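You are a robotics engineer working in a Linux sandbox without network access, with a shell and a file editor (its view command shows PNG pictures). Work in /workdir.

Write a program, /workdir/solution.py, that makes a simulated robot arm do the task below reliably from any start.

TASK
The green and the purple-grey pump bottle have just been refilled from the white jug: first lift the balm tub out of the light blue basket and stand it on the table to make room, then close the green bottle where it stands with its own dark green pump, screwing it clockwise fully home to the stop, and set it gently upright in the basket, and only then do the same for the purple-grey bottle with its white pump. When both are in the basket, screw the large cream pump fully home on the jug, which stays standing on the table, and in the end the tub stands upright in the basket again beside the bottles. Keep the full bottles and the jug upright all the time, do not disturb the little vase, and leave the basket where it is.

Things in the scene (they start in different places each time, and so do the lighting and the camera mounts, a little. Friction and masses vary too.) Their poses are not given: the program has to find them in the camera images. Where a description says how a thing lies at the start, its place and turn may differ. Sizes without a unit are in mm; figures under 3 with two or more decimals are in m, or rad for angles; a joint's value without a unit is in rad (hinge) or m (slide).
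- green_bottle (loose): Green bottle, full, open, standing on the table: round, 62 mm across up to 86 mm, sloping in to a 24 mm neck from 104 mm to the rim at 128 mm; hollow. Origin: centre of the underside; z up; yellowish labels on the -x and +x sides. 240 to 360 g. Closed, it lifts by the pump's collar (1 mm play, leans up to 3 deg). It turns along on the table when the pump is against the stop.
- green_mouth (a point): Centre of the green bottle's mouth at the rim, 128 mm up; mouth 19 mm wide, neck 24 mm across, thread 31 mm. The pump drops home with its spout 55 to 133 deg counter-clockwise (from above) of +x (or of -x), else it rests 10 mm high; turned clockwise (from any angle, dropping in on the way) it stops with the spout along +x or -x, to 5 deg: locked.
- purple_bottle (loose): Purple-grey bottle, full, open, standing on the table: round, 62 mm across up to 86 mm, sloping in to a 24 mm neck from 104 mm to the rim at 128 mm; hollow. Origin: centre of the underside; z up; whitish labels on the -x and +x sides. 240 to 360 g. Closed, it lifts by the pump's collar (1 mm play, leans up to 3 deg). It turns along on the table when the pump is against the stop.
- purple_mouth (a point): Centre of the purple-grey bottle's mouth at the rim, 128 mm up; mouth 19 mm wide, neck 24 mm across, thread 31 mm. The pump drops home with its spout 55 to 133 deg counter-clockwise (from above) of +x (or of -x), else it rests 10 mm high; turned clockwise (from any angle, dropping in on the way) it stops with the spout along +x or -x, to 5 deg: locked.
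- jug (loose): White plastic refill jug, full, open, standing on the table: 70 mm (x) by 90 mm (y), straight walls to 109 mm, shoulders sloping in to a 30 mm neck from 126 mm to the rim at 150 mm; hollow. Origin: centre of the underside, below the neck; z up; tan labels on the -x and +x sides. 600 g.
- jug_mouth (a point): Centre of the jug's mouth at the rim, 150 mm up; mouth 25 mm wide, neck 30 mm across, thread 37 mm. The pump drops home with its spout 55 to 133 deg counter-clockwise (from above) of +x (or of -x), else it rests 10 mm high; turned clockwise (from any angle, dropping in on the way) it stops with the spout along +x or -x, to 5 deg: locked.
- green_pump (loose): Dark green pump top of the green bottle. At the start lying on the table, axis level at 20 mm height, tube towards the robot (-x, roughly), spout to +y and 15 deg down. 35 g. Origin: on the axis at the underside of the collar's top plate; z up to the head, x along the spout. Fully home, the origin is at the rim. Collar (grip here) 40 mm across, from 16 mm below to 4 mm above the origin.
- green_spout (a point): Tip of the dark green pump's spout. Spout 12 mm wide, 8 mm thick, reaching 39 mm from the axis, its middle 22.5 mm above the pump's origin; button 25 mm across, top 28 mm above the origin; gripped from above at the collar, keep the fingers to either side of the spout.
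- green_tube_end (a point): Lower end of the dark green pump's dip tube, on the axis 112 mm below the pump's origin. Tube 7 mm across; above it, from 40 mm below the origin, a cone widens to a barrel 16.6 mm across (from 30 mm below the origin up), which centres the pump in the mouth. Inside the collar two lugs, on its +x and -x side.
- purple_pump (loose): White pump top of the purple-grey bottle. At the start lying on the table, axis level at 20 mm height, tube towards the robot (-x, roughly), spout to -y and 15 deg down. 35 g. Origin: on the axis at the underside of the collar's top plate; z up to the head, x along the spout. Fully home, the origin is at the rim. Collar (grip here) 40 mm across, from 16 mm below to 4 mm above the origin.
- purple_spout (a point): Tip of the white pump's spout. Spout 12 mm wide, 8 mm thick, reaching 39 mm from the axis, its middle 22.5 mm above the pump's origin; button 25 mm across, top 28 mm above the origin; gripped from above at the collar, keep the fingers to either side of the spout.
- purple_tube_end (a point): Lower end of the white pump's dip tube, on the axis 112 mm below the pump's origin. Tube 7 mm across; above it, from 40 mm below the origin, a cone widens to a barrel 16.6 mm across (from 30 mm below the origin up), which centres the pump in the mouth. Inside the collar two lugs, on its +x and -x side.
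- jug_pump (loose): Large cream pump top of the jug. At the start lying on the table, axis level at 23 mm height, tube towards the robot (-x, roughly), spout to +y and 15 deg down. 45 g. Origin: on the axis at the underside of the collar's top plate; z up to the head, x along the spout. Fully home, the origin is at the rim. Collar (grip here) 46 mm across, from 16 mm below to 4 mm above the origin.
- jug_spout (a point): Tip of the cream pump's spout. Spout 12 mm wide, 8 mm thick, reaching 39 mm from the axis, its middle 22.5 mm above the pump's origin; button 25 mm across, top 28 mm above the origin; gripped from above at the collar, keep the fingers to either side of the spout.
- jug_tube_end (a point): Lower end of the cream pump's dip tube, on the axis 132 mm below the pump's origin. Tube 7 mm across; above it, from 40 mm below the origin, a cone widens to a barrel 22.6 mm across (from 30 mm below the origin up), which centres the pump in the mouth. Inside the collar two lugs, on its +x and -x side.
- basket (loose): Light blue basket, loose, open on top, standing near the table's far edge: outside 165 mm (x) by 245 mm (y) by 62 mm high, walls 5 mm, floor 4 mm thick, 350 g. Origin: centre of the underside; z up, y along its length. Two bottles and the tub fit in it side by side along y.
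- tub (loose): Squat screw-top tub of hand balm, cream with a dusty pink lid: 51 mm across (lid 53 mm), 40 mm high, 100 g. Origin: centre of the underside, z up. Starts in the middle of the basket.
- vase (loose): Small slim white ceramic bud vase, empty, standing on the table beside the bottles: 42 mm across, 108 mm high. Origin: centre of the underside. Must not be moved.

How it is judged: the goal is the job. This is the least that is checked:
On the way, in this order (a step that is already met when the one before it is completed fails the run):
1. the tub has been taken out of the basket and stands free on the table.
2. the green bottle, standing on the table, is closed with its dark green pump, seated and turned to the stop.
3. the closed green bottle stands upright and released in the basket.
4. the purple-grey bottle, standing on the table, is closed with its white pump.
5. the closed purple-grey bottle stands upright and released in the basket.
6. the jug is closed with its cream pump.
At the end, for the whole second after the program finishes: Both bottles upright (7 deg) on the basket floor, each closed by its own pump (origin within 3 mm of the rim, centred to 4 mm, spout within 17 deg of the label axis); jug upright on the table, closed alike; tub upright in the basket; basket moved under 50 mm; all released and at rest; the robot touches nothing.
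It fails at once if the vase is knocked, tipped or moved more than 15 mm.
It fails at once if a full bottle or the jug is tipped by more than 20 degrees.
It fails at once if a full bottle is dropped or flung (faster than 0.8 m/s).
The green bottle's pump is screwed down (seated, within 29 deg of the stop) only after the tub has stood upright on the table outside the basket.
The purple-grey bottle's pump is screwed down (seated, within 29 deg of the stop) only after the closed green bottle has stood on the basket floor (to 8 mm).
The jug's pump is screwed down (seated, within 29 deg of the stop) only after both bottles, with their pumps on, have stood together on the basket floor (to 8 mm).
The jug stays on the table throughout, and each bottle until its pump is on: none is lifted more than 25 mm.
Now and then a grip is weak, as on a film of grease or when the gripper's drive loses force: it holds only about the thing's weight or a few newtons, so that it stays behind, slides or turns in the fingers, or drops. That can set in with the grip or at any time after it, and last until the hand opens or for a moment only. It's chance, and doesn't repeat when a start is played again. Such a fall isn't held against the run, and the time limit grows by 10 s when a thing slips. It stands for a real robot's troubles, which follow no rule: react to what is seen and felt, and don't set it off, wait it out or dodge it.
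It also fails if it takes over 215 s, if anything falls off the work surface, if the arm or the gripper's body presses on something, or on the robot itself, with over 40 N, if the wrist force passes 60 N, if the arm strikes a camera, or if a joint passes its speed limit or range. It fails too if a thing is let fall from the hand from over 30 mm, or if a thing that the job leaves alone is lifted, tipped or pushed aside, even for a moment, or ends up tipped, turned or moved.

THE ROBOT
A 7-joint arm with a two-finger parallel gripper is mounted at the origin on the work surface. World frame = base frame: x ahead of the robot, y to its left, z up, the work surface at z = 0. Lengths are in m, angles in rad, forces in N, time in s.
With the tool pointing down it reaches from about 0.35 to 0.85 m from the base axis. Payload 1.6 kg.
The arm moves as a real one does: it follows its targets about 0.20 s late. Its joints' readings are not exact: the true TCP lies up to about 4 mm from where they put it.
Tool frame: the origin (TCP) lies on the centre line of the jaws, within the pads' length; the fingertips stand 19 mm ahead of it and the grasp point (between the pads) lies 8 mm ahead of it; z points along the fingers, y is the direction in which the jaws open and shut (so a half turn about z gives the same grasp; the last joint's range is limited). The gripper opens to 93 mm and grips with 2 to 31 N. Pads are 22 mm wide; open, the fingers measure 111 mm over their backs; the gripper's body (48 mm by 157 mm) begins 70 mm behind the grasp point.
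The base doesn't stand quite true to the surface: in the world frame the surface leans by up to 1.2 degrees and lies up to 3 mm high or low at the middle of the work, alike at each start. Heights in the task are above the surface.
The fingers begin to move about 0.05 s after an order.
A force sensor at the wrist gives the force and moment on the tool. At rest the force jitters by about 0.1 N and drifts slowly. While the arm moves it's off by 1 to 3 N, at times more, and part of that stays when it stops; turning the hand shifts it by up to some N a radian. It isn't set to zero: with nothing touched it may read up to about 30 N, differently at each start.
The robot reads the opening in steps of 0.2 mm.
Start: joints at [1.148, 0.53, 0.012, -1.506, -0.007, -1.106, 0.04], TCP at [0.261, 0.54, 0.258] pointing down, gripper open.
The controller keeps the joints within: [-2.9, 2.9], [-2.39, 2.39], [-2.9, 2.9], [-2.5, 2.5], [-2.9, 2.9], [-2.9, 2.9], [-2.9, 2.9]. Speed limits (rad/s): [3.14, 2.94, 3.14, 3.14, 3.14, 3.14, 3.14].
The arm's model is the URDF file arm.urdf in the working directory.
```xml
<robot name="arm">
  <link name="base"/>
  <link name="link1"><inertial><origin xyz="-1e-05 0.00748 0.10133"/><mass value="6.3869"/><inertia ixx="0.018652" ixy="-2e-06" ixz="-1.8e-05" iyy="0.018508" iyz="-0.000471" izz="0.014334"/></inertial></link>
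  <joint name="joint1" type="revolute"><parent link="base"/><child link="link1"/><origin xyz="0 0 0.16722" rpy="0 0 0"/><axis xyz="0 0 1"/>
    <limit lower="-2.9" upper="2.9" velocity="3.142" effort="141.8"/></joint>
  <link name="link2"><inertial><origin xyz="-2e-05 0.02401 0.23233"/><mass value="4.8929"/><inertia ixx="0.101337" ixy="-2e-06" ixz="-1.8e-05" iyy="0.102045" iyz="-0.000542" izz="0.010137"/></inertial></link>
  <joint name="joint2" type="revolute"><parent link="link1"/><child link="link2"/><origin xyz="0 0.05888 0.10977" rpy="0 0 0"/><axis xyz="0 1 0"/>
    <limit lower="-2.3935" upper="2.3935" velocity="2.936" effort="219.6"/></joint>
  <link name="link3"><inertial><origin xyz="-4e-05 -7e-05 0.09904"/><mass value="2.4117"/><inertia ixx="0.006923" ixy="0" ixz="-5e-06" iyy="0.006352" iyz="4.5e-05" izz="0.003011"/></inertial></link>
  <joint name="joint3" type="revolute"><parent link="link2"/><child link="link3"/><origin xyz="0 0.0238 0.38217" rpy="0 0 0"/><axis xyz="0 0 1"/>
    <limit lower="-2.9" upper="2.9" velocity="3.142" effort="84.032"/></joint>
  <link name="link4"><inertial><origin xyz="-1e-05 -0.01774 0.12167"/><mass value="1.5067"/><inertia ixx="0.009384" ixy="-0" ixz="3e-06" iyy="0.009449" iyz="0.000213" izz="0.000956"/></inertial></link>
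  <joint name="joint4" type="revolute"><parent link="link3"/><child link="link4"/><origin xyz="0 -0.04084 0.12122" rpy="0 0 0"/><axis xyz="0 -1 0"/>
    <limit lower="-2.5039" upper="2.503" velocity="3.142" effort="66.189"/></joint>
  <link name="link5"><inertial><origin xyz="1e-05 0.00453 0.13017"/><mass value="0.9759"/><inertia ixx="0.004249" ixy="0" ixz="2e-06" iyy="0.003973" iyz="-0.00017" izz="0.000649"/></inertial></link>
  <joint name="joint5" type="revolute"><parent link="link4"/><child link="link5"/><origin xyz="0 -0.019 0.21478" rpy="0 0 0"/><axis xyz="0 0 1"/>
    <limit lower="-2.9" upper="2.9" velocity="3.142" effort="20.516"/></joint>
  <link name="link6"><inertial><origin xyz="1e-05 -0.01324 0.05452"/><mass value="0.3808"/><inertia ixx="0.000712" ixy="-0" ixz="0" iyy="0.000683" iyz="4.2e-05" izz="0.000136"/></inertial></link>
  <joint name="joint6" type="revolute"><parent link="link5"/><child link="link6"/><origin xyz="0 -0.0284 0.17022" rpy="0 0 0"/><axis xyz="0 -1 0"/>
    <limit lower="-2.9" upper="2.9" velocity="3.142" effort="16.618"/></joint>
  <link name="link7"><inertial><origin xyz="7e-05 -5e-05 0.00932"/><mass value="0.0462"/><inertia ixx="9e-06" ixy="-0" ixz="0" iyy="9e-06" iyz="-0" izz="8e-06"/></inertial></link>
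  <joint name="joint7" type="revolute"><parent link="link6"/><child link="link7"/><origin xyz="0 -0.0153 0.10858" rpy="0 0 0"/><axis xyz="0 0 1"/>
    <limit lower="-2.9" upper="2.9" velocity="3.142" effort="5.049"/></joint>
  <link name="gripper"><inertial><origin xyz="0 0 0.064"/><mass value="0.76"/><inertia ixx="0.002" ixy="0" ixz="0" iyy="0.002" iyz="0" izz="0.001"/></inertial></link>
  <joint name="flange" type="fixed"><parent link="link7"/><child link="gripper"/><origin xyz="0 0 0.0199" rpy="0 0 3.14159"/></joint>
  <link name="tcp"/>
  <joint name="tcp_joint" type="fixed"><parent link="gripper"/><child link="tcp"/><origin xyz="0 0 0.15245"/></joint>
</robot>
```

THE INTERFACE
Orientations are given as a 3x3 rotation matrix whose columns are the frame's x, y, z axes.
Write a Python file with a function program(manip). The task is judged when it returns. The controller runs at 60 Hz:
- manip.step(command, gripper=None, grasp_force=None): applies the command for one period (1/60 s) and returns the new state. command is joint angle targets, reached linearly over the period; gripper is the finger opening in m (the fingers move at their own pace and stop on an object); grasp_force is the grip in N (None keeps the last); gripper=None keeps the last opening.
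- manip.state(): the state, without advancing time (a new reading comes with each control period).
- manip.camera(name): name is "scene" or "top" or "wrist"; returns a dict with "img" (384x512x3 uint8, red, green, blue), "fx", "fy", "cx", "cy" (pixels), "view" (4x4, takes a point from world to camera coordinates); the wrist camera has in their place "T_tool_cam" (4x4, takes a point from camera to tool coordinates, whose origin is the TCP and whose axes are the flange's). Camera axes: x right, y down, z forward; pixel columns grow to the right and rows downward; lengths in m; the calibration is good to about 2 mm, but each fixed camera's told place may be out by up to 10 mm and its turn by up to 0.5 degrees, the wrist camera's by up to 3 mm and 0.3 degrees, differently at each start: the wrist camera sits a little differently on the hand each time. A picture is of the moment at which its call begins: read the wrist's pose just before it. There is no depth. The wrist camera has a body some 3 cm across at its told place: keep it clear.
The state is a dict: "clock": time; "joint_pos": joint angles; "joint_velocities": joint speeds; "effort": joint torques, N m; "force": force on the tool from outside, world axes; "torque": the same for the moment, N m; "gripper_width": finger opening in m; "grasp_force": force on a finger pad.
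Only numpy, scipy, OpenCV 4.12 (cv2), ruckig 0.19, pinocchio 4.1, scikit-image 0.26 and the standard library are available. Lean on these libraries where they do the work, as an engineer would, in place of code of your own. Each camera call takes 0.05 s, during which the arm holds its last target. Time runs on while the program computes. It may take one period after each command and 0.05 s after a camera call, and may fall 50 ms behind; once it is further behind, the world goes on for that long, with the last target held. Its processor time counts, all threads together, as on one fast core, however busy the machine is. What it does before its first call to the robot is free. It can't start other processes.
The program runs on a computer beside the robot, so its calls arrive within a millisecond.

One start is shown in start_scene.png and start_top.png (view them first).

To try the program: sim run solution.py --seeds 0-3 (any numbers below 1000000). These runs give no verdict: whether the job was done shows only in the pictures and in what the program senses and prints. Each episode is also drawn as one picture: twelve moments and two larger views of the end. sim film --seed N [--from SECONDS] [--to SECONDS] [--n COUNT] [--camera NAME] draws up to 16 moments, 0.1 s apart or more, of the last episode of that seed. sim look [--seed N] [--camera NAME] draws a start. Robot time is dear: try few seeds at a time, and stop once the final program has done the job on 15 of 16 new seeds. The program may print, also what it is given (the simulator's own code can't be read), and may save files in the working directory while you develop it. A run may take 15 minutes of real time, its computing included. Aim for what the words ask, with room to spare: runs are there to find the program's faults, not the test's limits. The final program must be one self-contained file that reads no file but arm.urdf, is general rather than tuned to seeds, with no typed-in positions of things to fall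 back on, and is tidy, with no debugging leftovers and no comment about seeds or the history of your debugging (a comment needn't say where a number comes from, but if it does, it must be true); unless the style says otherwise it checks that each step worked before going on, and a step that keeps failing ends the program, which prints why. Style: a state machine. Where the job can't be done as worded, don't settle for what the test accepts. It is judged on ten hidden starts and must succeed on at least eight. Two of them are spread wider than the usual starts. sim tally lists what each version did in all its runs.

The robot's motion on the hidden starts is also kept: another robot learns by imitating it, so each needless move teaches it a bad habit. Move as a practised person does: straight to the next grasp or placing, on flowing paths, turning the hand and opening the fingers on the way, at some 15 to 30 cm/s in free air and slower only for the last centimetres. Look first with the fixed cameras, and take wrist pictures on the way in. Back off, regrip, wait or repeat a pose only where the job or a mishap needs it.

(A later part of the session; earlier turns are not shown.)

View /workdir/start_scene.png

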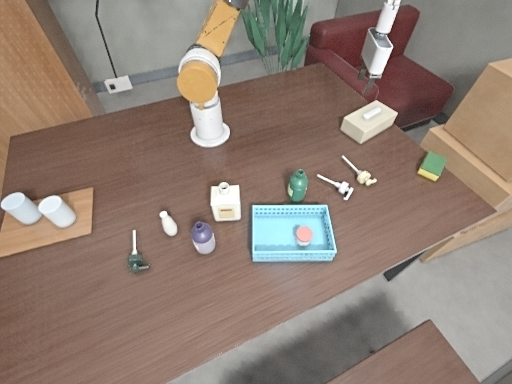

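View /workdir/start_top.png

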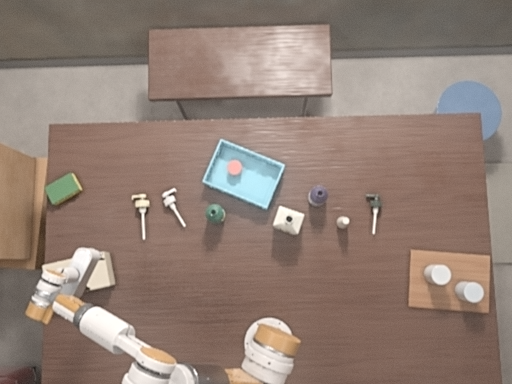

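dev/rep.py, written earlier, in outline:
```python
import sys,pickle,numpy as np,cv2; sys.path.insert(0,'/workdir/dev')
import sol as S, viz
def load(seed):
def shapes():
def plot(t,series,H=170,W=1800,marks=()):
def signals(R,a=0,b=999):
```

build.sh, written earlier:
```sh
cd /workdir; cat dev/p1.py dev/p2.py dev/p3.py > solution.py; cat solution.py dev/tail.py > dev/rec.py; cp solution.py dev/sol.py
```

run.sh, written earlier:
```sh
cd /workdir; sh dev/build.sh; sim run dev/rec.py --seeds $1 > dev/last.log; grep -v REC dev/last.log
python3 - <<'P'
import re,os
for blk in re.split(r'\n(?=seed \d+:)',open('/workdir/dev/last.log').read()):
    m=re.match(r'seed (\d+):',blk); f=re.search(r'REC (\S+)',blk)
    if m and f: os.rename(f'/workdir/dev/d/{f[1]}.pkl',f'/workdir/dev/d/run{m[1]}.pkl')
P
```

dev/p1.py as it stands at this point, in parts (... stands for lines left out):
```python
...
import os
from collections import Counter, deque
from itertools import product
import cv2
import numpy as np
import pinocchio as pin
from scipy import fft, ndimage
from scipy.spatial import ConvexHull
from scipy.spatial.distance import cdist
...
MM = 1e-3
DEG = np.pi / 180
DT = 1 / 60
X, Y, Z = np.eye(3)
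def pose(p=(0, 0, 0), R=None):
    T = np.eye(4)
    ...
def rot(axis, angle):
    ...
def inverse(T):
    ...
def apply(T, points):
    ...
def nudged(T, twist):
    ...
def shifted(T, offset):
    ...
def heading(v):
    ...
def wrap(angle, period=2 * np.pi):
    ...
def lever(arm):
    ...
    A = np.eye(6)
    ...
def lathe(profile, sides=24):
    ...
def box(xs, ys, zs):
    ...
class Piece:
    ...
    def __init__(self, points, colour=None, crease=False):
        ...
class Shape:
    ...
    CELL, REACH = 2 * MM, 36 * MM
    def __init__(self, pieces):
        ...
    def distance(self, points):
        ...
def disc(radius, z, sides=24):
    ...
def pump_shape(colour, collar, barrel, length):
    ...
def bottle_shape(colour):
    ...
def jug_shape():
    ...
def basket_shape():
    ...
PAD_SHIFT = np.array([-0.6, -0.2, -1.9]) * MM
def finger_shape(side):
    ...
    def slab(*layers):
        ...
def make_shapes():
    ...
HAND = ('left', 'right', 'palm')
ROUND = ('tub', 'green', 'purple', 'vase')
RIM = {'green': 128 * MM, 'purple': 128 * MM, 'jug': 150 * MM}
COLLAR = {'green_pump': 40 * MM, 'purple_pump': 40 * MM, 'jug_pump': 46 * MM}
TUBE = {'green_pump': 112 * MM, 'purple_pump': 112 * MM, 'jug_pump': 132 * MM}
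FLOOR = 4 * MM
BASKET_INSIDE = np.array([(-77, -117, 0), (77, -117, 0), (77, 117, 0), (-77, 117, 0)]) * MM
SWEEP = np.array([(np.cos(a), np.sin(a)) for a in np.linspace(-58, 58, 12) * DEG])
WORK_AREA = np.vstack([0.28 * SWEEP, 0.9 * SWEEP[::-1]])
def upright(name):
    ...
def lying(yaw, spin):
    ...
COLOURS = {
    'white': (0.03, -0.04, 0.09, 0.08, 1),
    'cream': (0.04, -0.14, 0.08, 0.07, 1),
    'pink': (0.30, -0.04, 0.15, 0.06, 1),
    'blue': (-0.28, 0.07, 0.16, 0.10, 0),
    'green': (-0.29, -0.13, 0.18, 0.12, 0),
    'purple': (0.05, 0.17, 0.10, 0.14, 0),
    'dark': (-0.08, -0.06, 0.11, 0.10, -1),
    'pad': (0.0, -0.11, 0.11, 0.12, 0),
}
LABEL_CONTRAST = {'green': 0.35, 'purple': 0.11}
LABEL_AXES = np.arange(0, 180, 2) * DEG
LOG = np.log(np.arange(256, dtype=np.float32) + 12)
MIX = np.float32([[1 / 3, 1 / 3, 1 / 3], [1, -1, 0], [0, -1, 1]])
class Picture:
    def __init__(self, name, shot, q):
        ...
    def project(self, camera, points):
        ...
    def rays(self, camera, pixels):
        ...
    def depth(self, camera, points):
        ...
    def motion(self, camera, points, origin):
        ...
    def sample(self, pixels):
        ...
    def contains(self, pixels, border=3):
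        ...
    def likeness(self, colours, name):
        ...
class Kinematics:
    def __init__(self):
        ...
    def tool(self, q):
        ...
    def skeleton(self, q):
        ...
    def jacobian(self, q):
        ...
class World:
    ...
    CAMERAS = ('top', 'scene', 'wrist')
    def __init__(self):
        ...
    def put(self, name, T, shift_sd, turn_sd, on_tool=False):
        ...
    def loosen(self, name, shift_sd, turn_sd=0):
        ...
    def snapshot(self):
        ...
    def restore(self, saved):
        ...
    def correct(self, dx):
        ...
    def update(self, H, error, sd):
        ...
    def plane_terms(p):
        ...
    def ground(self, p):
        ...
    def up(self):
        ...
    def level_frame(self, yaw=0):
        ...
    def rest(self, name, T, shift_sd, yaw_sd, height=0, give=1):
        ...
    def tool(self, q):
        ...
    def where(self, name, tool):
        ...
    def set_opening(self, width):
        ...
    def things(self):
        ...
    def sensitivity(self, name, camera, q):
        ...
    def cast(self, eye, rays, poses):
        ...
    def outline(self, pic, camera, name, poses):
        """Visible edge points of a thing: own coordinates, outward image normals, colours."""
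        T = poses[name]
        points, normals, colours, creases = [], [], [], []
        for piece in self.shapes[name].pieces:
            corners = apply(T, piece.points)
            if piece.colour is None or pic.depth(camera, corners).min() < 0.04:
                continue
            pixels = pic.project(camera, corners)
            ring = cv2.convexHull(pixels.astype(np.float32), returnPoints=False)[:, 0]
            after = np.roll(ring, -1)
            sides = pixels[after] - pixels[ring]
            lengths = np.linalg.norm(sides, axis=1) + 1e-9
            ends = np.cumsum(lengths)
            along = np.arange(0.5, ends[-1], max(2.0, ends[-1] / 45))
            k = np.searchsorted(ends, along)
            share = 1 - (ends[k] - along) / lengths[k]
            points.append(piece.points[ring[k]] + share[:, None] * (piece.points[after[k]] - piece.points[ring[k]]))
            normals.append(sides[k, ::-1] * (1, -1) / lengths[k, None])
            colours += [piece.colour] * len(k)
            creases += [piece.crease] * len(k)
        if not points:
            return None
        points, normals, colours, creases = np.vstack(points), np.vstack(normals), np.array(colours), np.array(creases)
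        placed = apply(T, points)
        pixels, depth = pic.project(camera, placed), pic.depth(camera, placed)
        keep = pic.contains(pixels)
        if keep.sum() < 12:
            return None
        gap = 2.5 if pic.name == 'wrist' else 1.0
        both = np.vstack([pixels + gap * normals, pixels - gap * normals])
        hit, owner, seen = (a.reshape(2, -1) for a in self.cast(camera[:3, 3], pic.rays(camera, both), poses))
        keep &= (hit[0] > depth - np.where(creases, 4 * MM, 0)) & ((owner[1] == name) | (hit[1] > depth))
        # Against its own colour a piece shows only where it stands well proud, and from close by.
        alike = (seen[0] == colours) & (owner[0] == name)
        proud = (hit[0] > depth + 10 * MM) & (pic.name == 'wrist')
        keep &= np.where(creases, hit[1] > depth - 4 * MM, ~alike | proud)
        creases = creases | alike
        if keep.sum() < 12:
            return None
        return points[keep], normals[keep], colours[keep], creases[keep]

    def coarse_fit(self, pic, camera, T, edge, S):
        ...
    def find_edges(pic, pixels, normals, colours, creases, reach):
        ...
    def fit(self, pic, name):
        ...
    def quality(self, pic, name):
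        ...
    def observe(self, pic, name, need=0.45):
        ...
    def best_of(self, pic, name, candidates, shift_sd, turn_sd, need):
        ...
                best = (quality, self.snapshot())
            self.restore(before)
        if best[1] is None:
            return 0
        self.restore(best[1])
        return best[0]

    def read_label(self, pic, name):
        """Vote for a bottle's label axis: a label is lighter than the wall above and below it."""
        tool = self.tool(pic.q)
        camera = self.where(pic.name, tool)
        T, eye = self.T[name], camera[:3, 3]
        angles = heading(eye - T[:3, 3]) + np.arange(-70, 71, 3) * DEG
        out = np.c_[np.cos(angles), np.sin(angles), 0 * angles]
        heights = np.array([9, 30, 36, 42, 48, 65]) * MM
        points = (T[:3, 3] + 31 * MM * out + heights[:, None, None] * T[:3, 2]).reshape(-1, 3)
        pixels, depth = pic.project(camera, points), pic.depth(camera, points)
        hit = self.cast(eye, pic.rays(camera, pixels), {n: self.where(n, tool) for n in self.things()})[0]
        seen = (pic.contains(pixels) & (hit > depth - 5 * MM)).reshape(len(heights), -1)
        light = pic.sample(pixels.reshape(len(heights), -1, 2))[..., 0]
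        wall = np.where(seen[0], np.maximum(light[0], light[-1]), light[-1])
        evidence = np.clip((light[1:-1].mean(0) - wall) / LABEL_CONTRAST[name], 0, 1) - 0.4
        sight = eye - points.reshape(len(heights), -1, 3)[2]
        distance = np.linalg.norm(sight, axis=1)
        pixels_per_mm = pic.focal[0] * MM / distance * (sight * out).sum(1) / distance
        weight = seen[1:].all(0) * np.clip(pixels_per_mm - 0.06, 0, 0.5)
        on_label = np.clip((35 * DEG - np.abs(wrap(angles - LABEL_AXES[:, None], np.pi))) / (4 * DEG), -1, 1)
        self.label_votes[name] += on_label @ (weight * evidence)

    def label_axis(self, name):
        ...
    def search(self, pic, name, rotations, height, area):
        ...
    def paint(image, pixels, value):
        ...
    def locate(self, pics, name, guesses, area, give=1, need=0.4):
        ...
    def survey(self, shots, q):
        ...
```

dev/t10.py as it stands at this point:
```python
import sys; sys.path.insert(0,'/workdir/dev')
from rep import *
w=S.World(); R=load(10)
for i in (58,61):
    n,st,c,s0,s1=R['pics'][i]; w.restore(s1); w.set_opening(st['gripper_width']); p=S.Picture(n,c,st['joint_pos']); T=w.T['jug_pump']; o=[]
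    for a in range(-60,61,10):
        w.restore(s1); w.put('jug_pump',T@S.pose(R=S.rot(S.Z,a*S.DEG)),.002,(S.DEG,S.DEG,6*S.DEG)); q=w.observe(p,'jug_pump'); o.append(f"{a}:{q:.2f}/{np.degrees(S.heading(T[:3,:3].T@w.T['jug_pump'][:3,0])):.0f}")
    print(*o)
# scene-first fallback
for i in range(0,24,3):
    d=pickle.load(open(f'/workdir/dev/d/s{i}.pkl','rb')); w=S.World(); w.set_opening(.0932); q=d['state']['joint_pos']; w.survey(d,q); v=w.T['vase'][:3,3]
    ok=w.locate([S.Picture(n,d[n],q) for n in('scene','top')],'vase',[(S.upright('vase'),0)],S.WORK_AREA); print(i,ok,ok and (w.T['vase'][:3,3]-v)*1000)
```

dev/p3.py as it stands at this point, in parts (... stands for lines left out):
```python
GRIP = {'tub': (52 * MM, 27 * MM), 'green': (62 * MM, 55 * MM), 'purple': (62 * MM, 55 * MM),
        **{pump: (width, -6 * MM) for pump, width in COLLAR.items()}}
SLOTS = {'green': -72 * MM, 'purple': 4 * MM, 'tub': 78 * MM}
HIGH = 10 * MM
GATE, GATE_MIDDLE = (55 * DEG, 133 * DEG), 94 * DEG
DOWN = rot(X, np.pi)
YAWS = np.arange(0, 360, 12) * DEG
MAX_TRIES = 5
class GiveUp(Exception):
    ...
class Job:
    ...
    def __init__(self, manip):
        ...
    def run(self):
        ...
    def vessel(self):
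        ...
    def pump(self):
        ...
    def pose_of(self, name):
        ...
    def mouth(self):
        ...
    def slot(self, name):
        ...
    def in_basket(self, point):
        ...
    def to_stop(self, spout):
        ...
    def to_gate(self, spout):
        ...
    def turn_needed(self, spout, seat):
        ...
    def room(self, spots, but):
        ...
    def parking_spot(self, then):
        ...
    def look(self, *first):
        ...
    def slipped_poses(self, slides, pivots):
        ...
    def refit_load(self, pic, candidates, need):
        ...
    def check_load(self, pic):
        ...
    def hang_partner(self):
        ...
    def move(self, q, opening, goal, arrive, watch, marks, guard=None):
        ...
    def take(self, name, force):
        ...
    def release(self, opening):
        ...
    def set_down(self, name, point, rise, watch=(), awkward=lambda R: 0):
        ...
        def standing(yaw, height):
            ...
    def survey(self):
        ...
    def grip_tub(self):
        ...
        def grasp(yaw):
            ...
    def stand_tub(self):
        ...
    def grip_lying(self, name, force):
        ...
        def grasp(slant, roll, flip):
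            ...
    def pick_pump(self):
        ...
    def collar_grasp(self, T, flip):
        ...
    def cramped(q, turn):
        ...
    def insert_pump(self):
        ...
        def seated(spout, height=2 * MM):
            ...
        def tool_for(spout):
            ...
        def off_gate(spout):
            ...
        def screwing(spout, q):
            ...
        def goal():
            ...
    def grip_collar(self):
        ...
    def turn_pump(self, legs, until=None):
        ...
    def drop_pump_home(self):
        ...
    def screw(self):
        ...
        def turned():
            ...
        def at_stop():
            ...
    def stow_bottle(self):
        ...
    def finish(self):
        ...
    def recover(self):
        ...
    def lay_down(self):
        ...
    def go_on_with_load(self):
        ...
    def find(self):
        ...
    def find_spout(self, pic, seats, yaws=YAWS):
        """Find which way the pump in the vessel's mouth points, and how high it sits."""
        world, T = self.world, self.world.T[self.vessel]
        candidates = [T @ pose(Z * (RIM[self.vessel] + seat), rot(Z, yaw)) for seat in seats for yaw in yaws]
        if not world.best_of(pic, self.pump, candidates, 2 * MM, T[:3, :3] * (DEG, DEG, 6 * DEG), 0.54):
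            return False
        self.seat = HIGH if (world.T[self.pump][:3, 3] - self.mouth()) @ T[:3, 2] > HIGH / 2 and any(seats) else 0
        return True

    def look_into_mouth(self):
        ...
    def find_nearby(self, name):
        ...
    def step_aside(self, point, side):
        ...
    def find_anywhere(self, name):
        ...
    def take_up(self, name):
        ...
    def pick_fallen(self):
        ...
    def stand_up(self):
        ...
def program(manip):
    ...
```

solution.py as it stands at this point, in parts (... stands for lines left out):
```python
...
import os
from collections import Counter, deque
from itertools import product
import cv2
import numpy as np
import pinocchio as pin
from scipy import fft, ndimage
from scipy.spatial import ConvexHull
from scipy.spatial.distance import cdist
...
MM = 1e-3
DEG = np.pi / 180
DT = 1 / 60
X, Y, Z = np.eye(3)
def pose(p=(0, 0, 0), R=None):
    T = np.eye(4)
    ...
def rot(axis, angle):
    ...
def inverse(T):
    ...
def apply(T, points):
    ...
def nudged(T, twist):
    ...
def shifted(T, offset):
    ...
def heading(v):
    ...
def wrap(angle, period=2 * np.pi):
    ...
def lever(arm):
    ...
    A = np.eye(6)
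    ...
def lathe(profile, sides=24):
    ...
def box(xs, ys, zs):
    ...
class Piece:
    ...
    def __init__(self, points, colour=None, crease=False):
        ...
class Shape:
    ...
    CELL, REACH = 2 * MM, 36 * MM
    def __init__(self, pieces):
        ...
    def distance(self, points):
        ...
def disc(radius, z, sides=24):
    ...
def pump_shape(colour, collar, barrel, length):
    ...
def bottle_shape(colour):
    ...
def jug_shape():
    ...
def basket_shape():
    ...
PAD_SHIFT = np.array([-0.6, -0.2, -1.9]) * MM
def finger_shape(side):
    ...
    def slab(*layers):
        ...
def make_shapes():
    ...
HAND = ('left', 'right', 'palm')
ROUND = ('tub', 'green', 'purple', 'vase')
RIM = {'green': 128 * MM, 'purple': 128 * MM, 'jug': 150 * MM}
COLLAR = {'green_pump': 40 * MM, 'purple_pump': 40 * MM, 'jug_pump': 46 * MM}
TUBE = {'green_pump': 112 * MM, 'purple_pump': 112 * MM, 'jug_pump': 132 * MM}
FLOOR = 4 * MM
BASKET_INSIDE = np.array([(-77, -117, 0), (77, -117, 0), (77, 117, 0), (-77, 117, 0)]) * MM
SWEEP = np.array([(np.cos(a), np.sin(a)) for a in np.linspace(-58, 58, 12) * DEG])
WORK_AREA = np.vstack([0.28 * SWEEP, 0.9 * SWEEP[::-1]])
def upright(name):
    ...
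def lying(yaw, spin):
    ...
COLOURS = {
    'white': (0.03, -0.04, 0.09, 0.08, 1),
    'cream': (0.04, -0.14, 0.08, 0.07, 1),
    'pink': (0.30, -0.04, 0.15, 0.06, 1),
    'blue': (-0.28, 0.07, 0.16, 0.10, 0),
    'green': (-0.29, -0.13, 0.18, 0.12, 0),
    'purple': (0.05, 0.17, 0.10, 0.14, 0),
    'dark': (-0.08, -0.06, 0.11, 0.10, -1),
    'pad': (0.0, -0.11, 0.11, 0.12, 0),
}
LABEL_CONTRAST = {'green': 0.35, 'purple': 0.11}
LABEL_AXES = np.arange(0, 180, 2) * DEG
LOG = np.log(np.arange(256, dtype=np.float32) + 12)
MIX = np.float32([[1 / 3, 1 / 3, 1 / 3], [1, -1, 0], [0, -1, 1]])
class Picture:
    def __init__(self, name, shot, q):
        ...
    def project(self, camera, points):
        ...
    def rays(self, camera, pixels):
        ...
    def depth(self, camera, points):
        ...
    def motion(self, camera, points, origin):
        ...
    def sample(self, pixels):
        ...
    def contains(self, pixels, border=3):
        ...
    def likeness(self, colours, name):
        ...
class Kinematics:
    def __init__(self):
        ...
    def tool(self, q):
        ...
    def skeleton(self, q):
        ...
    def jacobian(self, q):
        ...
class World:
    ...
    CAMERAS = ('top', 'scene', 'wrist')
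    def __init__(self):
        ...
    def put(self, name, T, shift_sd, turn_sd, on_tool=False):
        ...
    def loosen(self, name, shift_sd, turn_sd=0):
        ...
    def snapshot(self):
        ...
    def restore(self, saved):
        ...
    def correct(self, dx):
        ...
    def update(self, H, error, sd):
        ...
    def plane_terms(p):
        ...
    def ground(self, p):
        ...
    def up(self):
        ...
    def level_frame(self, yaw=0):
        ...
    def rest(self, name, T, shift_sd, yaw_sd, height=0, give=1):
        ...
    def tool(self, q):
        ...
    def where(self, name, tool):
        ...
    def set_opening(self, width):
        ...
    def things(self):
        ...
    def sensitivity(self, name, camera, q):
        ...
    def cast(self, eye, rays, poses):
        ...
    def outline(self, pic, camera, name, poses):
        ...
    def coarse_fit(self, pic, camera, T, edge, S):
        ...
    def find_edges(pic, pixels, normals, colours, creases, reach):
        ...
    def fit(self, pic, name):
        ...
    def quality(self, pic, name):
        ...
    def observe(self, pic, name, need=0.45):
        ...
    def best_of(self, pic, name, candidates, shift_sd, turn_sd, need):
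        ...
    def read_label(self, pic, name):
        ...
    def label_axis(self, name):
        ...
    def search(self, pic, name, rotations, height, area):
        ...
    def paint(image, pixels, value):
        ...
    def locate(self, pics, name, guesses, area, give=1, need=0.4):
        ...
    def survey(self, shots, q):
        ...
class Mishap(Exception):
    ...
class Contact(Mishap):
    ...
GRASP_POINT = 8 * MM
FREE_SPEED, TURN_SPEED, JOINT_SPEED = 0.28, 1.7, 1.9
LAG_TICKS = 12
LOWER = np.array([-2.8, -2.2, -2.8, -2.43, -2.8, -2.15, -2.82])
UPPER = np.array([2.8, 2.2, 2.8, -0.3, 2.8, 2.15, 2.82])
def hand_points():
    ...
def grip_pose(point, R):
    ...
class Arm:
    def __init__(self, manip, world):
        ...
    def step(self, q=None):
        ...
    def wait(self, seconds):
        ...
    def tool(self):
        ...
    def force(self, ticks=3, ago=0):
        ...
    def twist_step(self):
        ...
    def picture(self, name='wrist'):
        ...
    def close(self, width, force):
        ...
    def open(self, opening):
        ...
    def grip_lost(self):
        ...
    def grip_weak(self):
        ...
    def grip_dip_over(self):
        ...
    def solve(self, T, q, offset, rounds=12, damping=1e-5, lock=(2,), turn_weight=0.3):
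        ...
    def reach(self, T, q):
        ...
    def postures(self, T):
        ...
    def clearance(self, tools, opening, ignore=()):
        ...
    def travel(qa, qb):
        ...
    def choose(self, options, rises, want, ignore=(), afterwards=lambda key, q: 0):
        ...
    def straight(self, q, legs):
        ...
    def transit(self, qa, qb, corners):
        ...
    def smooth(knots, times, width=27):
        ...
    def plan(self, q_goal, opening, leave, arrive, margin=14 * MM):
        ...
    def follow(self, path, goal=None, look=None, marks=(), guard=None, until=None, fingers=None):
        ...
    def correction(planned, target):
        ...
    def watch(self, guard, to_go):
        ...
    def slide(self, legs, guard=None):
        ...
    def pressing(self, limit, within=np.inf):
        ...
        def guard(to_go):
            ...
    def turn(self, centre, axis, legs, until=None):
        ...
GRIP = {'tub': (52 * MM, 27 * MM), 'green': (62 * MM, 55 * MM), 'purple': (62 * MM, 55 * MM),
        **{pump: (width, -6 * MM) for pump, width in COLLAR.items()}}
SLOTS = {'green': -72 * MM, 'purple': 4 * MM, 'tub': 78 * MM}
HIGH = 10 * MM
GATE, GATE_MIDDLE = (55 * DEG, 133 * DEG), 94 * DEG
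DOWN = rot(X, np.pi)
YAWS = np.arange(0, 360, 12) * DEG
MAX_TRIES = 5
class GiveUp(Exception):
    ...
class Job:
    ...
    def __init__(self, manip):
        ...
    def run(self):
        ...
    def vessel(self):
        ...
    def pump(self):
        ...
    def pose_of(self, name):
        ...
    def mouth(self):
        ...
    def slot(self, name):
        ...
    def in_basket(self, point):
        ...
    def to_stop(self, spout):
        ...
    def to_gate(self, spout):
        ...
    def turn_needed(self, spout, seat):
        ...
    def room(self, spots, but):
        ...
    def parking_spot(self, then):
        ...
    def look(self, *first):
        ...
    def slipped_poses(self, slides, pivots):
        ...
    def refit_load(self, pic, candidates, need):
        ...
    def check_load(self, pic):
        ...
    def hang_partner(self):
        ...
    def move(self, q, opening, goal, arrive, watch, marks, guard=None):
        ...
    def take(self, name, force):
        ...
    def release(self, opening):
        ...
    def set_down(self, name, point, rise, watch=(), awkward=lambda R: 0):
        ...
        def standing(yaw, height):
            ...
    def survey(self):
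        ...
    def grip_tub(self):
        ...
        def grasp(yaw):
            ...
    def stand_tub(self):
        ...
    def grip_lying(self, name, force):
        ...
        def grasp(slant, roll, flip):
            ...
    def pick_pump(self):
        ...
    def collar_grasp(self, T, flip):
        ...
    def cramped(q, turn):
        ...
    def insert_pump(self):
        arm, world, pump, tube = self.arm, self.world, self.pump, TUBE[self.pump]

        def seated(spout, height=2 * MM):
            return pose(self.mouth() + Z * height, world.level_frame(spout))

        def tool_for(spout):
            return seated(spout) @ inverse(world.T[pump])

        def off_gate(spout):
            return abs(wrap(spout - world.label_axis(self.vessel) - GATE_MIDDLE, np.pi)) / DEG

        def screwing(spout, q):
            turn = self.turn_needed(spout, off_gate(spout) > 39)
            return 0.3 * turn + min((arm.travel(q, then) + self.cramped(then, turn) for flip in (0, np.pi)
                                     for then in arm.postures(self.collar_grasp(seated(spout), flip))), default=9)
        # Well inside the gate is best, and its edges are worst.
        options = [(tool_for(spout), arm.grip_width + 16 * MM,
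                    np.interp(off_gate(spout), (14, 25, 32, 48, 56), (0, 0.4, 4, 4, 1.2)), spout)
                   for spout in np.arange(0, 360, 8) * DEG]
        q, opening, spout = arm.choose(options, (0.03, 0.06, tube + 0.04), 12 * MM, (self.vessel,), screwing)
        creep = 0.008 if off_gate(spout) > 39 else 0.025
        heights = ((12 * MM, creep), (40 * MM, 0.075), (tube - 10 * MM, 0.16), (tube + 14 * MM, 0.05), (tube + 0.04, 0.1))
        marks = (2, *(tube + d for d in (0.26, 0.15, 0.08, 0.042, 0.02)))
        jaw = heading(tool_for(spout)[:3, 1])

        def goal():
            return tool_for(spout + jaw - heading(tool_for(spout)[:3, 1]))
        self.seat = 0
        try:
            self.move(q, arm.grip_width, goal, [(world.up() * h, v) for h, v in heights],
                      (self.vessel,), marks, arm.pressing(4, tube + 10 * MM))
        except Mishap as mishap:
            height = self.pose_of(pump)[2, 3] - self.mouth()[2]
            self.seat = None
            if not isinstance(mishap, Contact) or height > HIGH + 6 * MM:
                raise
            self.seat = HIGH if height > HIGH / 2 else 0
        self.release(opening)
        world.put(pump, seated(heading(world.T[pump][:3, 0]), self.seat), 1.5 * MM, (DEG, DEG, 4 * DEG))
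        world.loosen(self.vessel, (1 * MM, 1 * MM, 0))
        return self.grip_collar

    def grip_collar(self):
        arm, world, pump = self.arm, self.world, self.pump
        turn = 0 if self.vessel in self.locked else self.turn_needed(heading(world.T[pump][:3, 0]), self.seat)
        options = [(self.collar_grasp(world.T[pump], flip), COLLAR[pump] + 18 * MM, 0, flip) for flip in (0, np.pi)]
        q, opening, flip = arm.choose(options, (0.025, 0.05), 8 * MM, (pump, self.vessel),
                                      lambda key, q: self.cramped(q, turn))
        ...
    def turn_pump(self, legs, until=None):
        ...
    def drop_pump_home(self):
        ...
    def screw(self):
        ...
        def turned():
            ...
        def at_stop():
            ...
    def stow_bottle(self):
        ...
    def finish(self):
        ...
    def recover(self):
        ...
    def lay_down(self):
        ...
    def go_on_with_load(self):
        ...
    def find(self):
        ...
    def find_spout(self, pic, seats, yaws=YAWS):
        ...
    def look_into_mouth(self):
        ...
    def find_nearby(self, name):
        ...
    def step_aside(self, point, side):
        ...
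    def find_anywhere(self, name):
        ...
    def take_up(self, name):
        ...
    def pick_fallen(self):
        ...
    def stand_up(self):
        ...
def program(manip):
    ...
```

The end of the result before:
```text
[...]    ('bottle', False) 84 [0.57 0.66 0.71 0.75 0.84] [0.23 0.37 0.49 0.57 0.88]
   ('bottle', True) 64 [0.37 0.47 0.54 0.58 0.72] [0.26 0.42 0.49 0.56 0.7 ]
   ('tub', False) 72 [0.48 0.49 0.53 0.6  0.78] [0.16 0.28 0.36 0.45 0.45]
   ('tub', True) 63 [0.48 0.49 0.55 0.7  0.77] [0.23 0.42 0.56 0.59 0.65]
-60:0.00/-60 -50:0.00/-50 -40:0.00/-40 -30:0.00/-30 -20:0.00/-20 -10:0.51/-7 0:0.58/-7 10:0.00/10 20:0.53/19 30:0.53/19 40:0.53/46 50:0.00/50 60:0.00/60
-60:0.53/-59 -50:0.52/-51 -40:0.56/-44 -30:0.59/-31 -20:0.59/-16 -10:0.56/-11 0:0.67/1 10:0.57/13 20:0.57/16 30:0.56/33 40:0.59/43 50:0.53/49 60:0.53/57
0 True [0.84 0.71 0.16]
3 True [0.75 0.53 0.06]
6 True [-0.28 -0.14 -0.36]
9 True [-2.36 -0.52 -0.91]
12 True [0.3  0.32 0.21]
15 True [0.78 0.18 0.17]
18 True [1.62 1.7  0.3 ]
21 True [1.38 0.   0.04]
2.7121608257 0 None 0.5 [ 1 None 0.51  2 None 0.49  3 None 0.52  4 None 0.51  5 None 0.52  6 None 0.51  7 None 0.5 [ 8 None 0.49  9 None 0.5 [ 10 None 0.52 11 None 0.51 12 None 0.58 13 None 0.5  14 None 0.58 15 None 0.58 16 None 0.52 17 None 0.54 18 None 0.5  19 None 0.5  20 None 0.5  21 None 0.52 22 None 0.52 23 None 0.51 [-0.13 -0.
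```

```bash
cd /workdir; python3 - <<'E'
def sub(s,a,b):
    assert s.count(a)==1,(s.count(a),a); return s.replace(a,b)
s=open('dev/p1.py').read()
s=sub(s,"    def read_label(",'''    def aim_spout(self, pic, name):
        """Turn a pump about its axis to where the edges of its spout are clearest."""
        camera, T = self.where(pic.name, self.tool(pic.q)), self.T[name]
        xs = np.linspace(14, 36, 10)
        points = np.vstack([box(xs, (-5.3, 5.3), (25,)), box((38,), (-3, 0, 3), (25,))])
        ahead = points + np.vstack([np.tile(X, (20, 1)), np.tile(Y, (3, 1))]) * MM
        poses = [T @ pose(R=rot(Z, yaw)) for yaw in np.arange(0, 360, 3) * DEG]
        pixels, further = (pic.project(camera, np.vstack([apply(S, p) for S in poses])) for p in (points, ahead))
        normals = (further - pixels)[:, ::-1] * (1, -1)
        normals /= np.linalg.norm(normals, axis=1, keepdims=True)
        count = len(pixels)
        offset, strength, _ = self.find_edges(pic, pixels, normals, np.full(count, 'white'), np.ones(count, bool), 2)
        scores = (np.minimum(strength, 0.25) * (np.abs(offset) < 1.6)).reshape(len(poses), -1).mean(1)
        self.dbg = scores
        self.T[name] = poses[scores.argmax()]

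    def read_label(''')
open('dev/p1.py','w').write(s)
E
sh dev/build.sh; cat > dev/t10.py <<'E'
import sys,time; sys.path.insert(0,'/workdir/dev')
from rep import *
w=S.World(); o=[]
for seed in range(4,12):
  R=load(seed)
  for i,(n,st,c,s0,s1) in enumerate(R['pics']):
    note=[x for x in R['notes'] if x[0]<=st['clock']][-1]
    if note[1] not in('grip_collar','find') or s1 is None or n!='wrist' or not note[2]: continue
    nm=note[2][0]+'_pump'; w.restore(s1)
    if nm not in w.T or w.T[nm][2,2]<.9 or w.tool(st['joint_pos'])[2,2]>-.97 or w.tool(st['joint_pos'])[2,3]-w.T[nm][2,3]<.03: continue
    p=S.Picture(n,c,st['joint_pos']); t=time.time(); w.aim_spout(p,nm); t=time.time()-t; k=w.dbg.argmax(); far=np.abs(S.wrap((np.arange(120)-k)*3,360))>12
    o.append(f'{seed}/{i}{nm[0]}:{S.wrap(k*3,360):.0f}({w.dbg[k]*4:.2f}/{w.dbg[far].max()*4:.2f})')
print(*o,t)
E
OMP_NUM_THREADS=1 python3 dev/t10.py
```

```text
4/22g:72(0.83/0.81) 4/23g:75(0.85/0.75) 4/54p:0(0.99/0.64) 4/55p:0(0.64/0.58) 4/72j:0(1.00/0.59) 4/73j:66(0.65/0.54) 5/22g:3(0.93/0.38) 5/23g:0(0.70/0.47) 5/25g:0(0.98/0.65) 5/26g:0(1.00/0.56) 5/44p:0(0.99/0.41) 5/45p:0(0.70/0.39) 5/62j:0(0.71/0.26) 5/63j:-3(0.49/0.30) 6/22g:0(0.94/0.32) 6/23g:0(0.81/0.41) 6/46p:0(0.87/0.58) 6/47p:3(0.90/0.54) 6/66j:-3(0.82/0.33) 6/67j:-3(0.74/0.38) 7/22g:0(0.87/0.32) 7/23g:0(0.65/0.46) 7/25g:0(1.00/0.56) 7/26g:0(0.96/0.61) 7/44p:0(0.81/0.75) 7/45p:0(0.79/0.65) 7/47p:0(0.96/0.48) 7/48p:0(0.80/0.66) 7/49p:0(1.00/0.65) 7/52p:0(0.87/0.74) 7/53p:0(0.87/0.64) 7/71j:0(0.78/0.47) 7/72j:0(0.85/0.44) 8/22g:3(0.86/0.66) 8/23g:6(0.71/0.62) 8/39p:0(0.96/0.81) 8/40p:-129(0.87/0.74) 8/56j:0(0.82/0.47) 8/57j:0(0.89/0.40) 9/22g:3(0.91/0.50) 9/23g:3(0.88/0.41) 9/39p:3(0.78/0.32) 9/40p:3(0.79/0.40) 9/56j:0(0.74/0.21) 9/57j:0(0.70/0.32) 10/22g:3(0.92/0.45) 10/23g:3(1.00/0.37) 10/40p:0(0.85/0.71) 10/56j:-3(0.72/0.44) 10/57j:0(0.78/0.47) 10/58j:18(0.96/0.70) 10/59j:18(0.96/0.79) 10/61j:0(1.00/0.82) 10/62j:0(0.91/0.82) 10/63j:-165(0.90/0.87) 11/22g:3(0.93/0.51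) 11/23g:3(0.89/0.63) 11/39p:3(0.83/0.56) 11/40p:3(0.88/0.72) 11/56j:0(0.91/0.78) 11/57j:0(1.00/0.84) 0.010897397994995117
```

```bash
cd /workdir; python3 - <<'E'
def sub(s,a,b):
    assert s.count(a)==1,(s.count(a),a); return s.replace(a,b)
s=open('dev/p1.py').read()
old=s[s.index("        # Against its own colour a piece"):s.index("        if keep.sum() < 12:\n            return None\n        return points[keep]")]
s=sub(s,old,"        keep &= np.where(creases, hit[1] > depth - 4 * MM, (seen[0] != colours) | (owner[0] != name))\n")
s=sub(s,"        self.dbg = scores\n","")
s=sub(s,"for yaw in np.arange(0, 360, 3) * DEG]\n        pixels, further","for yaw in np.arange(-36, 37, 2) * DEG]\n        pixels, further")
s=sub(s,"Turn a pump about its axis to where","Turn a pump a little about its axis, to where")
s=sub(s,"        self.T[name] = poses[scores.argmax()]\n","        if scores.max() > 0.17:\n            self.T[name] = poses[scores.argmax()]\n")
open('dev/p1.py','w').write(s)
s=open('dev/p3.py').read()
s=sub(s,"        self.seat = HIGH if (world.T[self.pump]","        if pic.name == 'wrist':\n            world.aim_spout(pic, self.pump)\n        self.seat = HIGH if (world.T[self.pump]")
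open('dev/p3.py','w').write(s)
E
cat > dev/mkfault.sh <<'E'
cat > /workdir/dev/fault.py <<P
PLAN=$1
_done={}
def FAULT(J, notes, st, q, g, f):
    for k,(name,nth,delay,dur,mode) in enumerate(PLAN):
        ts=[t for t,n,v,_ in notes if n==name and (v==[nth] or (nth is None and not v))]
        if ts and ts[0]+delay<=st['clock']<ts[0]+delay+dur:
            if k not in _done: _done[k]=st['gripper_width']; print('FAULT',name,nth,round(st['clock'],1),J.arm.tool()[:3,3]*1000)
            if mode=='open' and J.load: return q,_done[k]+.003,f
            if mode=='weak': return q,g,2.0
    return q,g,f
P
E
sh dev/mkfault.sh "[('stand_tub','green',1.5,.2,'open'),('insert_pump','green',1.0,.25,'open'),('stow_bottle','green',1.0,.6,'weak'),('insert_pump','purple',1.5,.25,'open'),('stow_bottle','purple',2.0,.3,'open'),('insert_pump','jug',3.4,.25,'open')]"; EXTRA=dev/fault.py sh dev/run.sh 9
```

```text
seed 9: stopped at 6.61 s: the force at the wrist passed 60 N (6.61 s, 0.28 s of it while the program computed)
  peaks (forces smoothed over 0.04 s; joint_speed as a share of its limit): {'wrist_N': 63.22, 'joint_speed': 0.17}
  printed:
    FAULT stand_tub green 6.2 [ 567.4 -256.3  105.4]
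seed 9 drawn, picture: /workdir/pics/film_41_9.png
1 run
```

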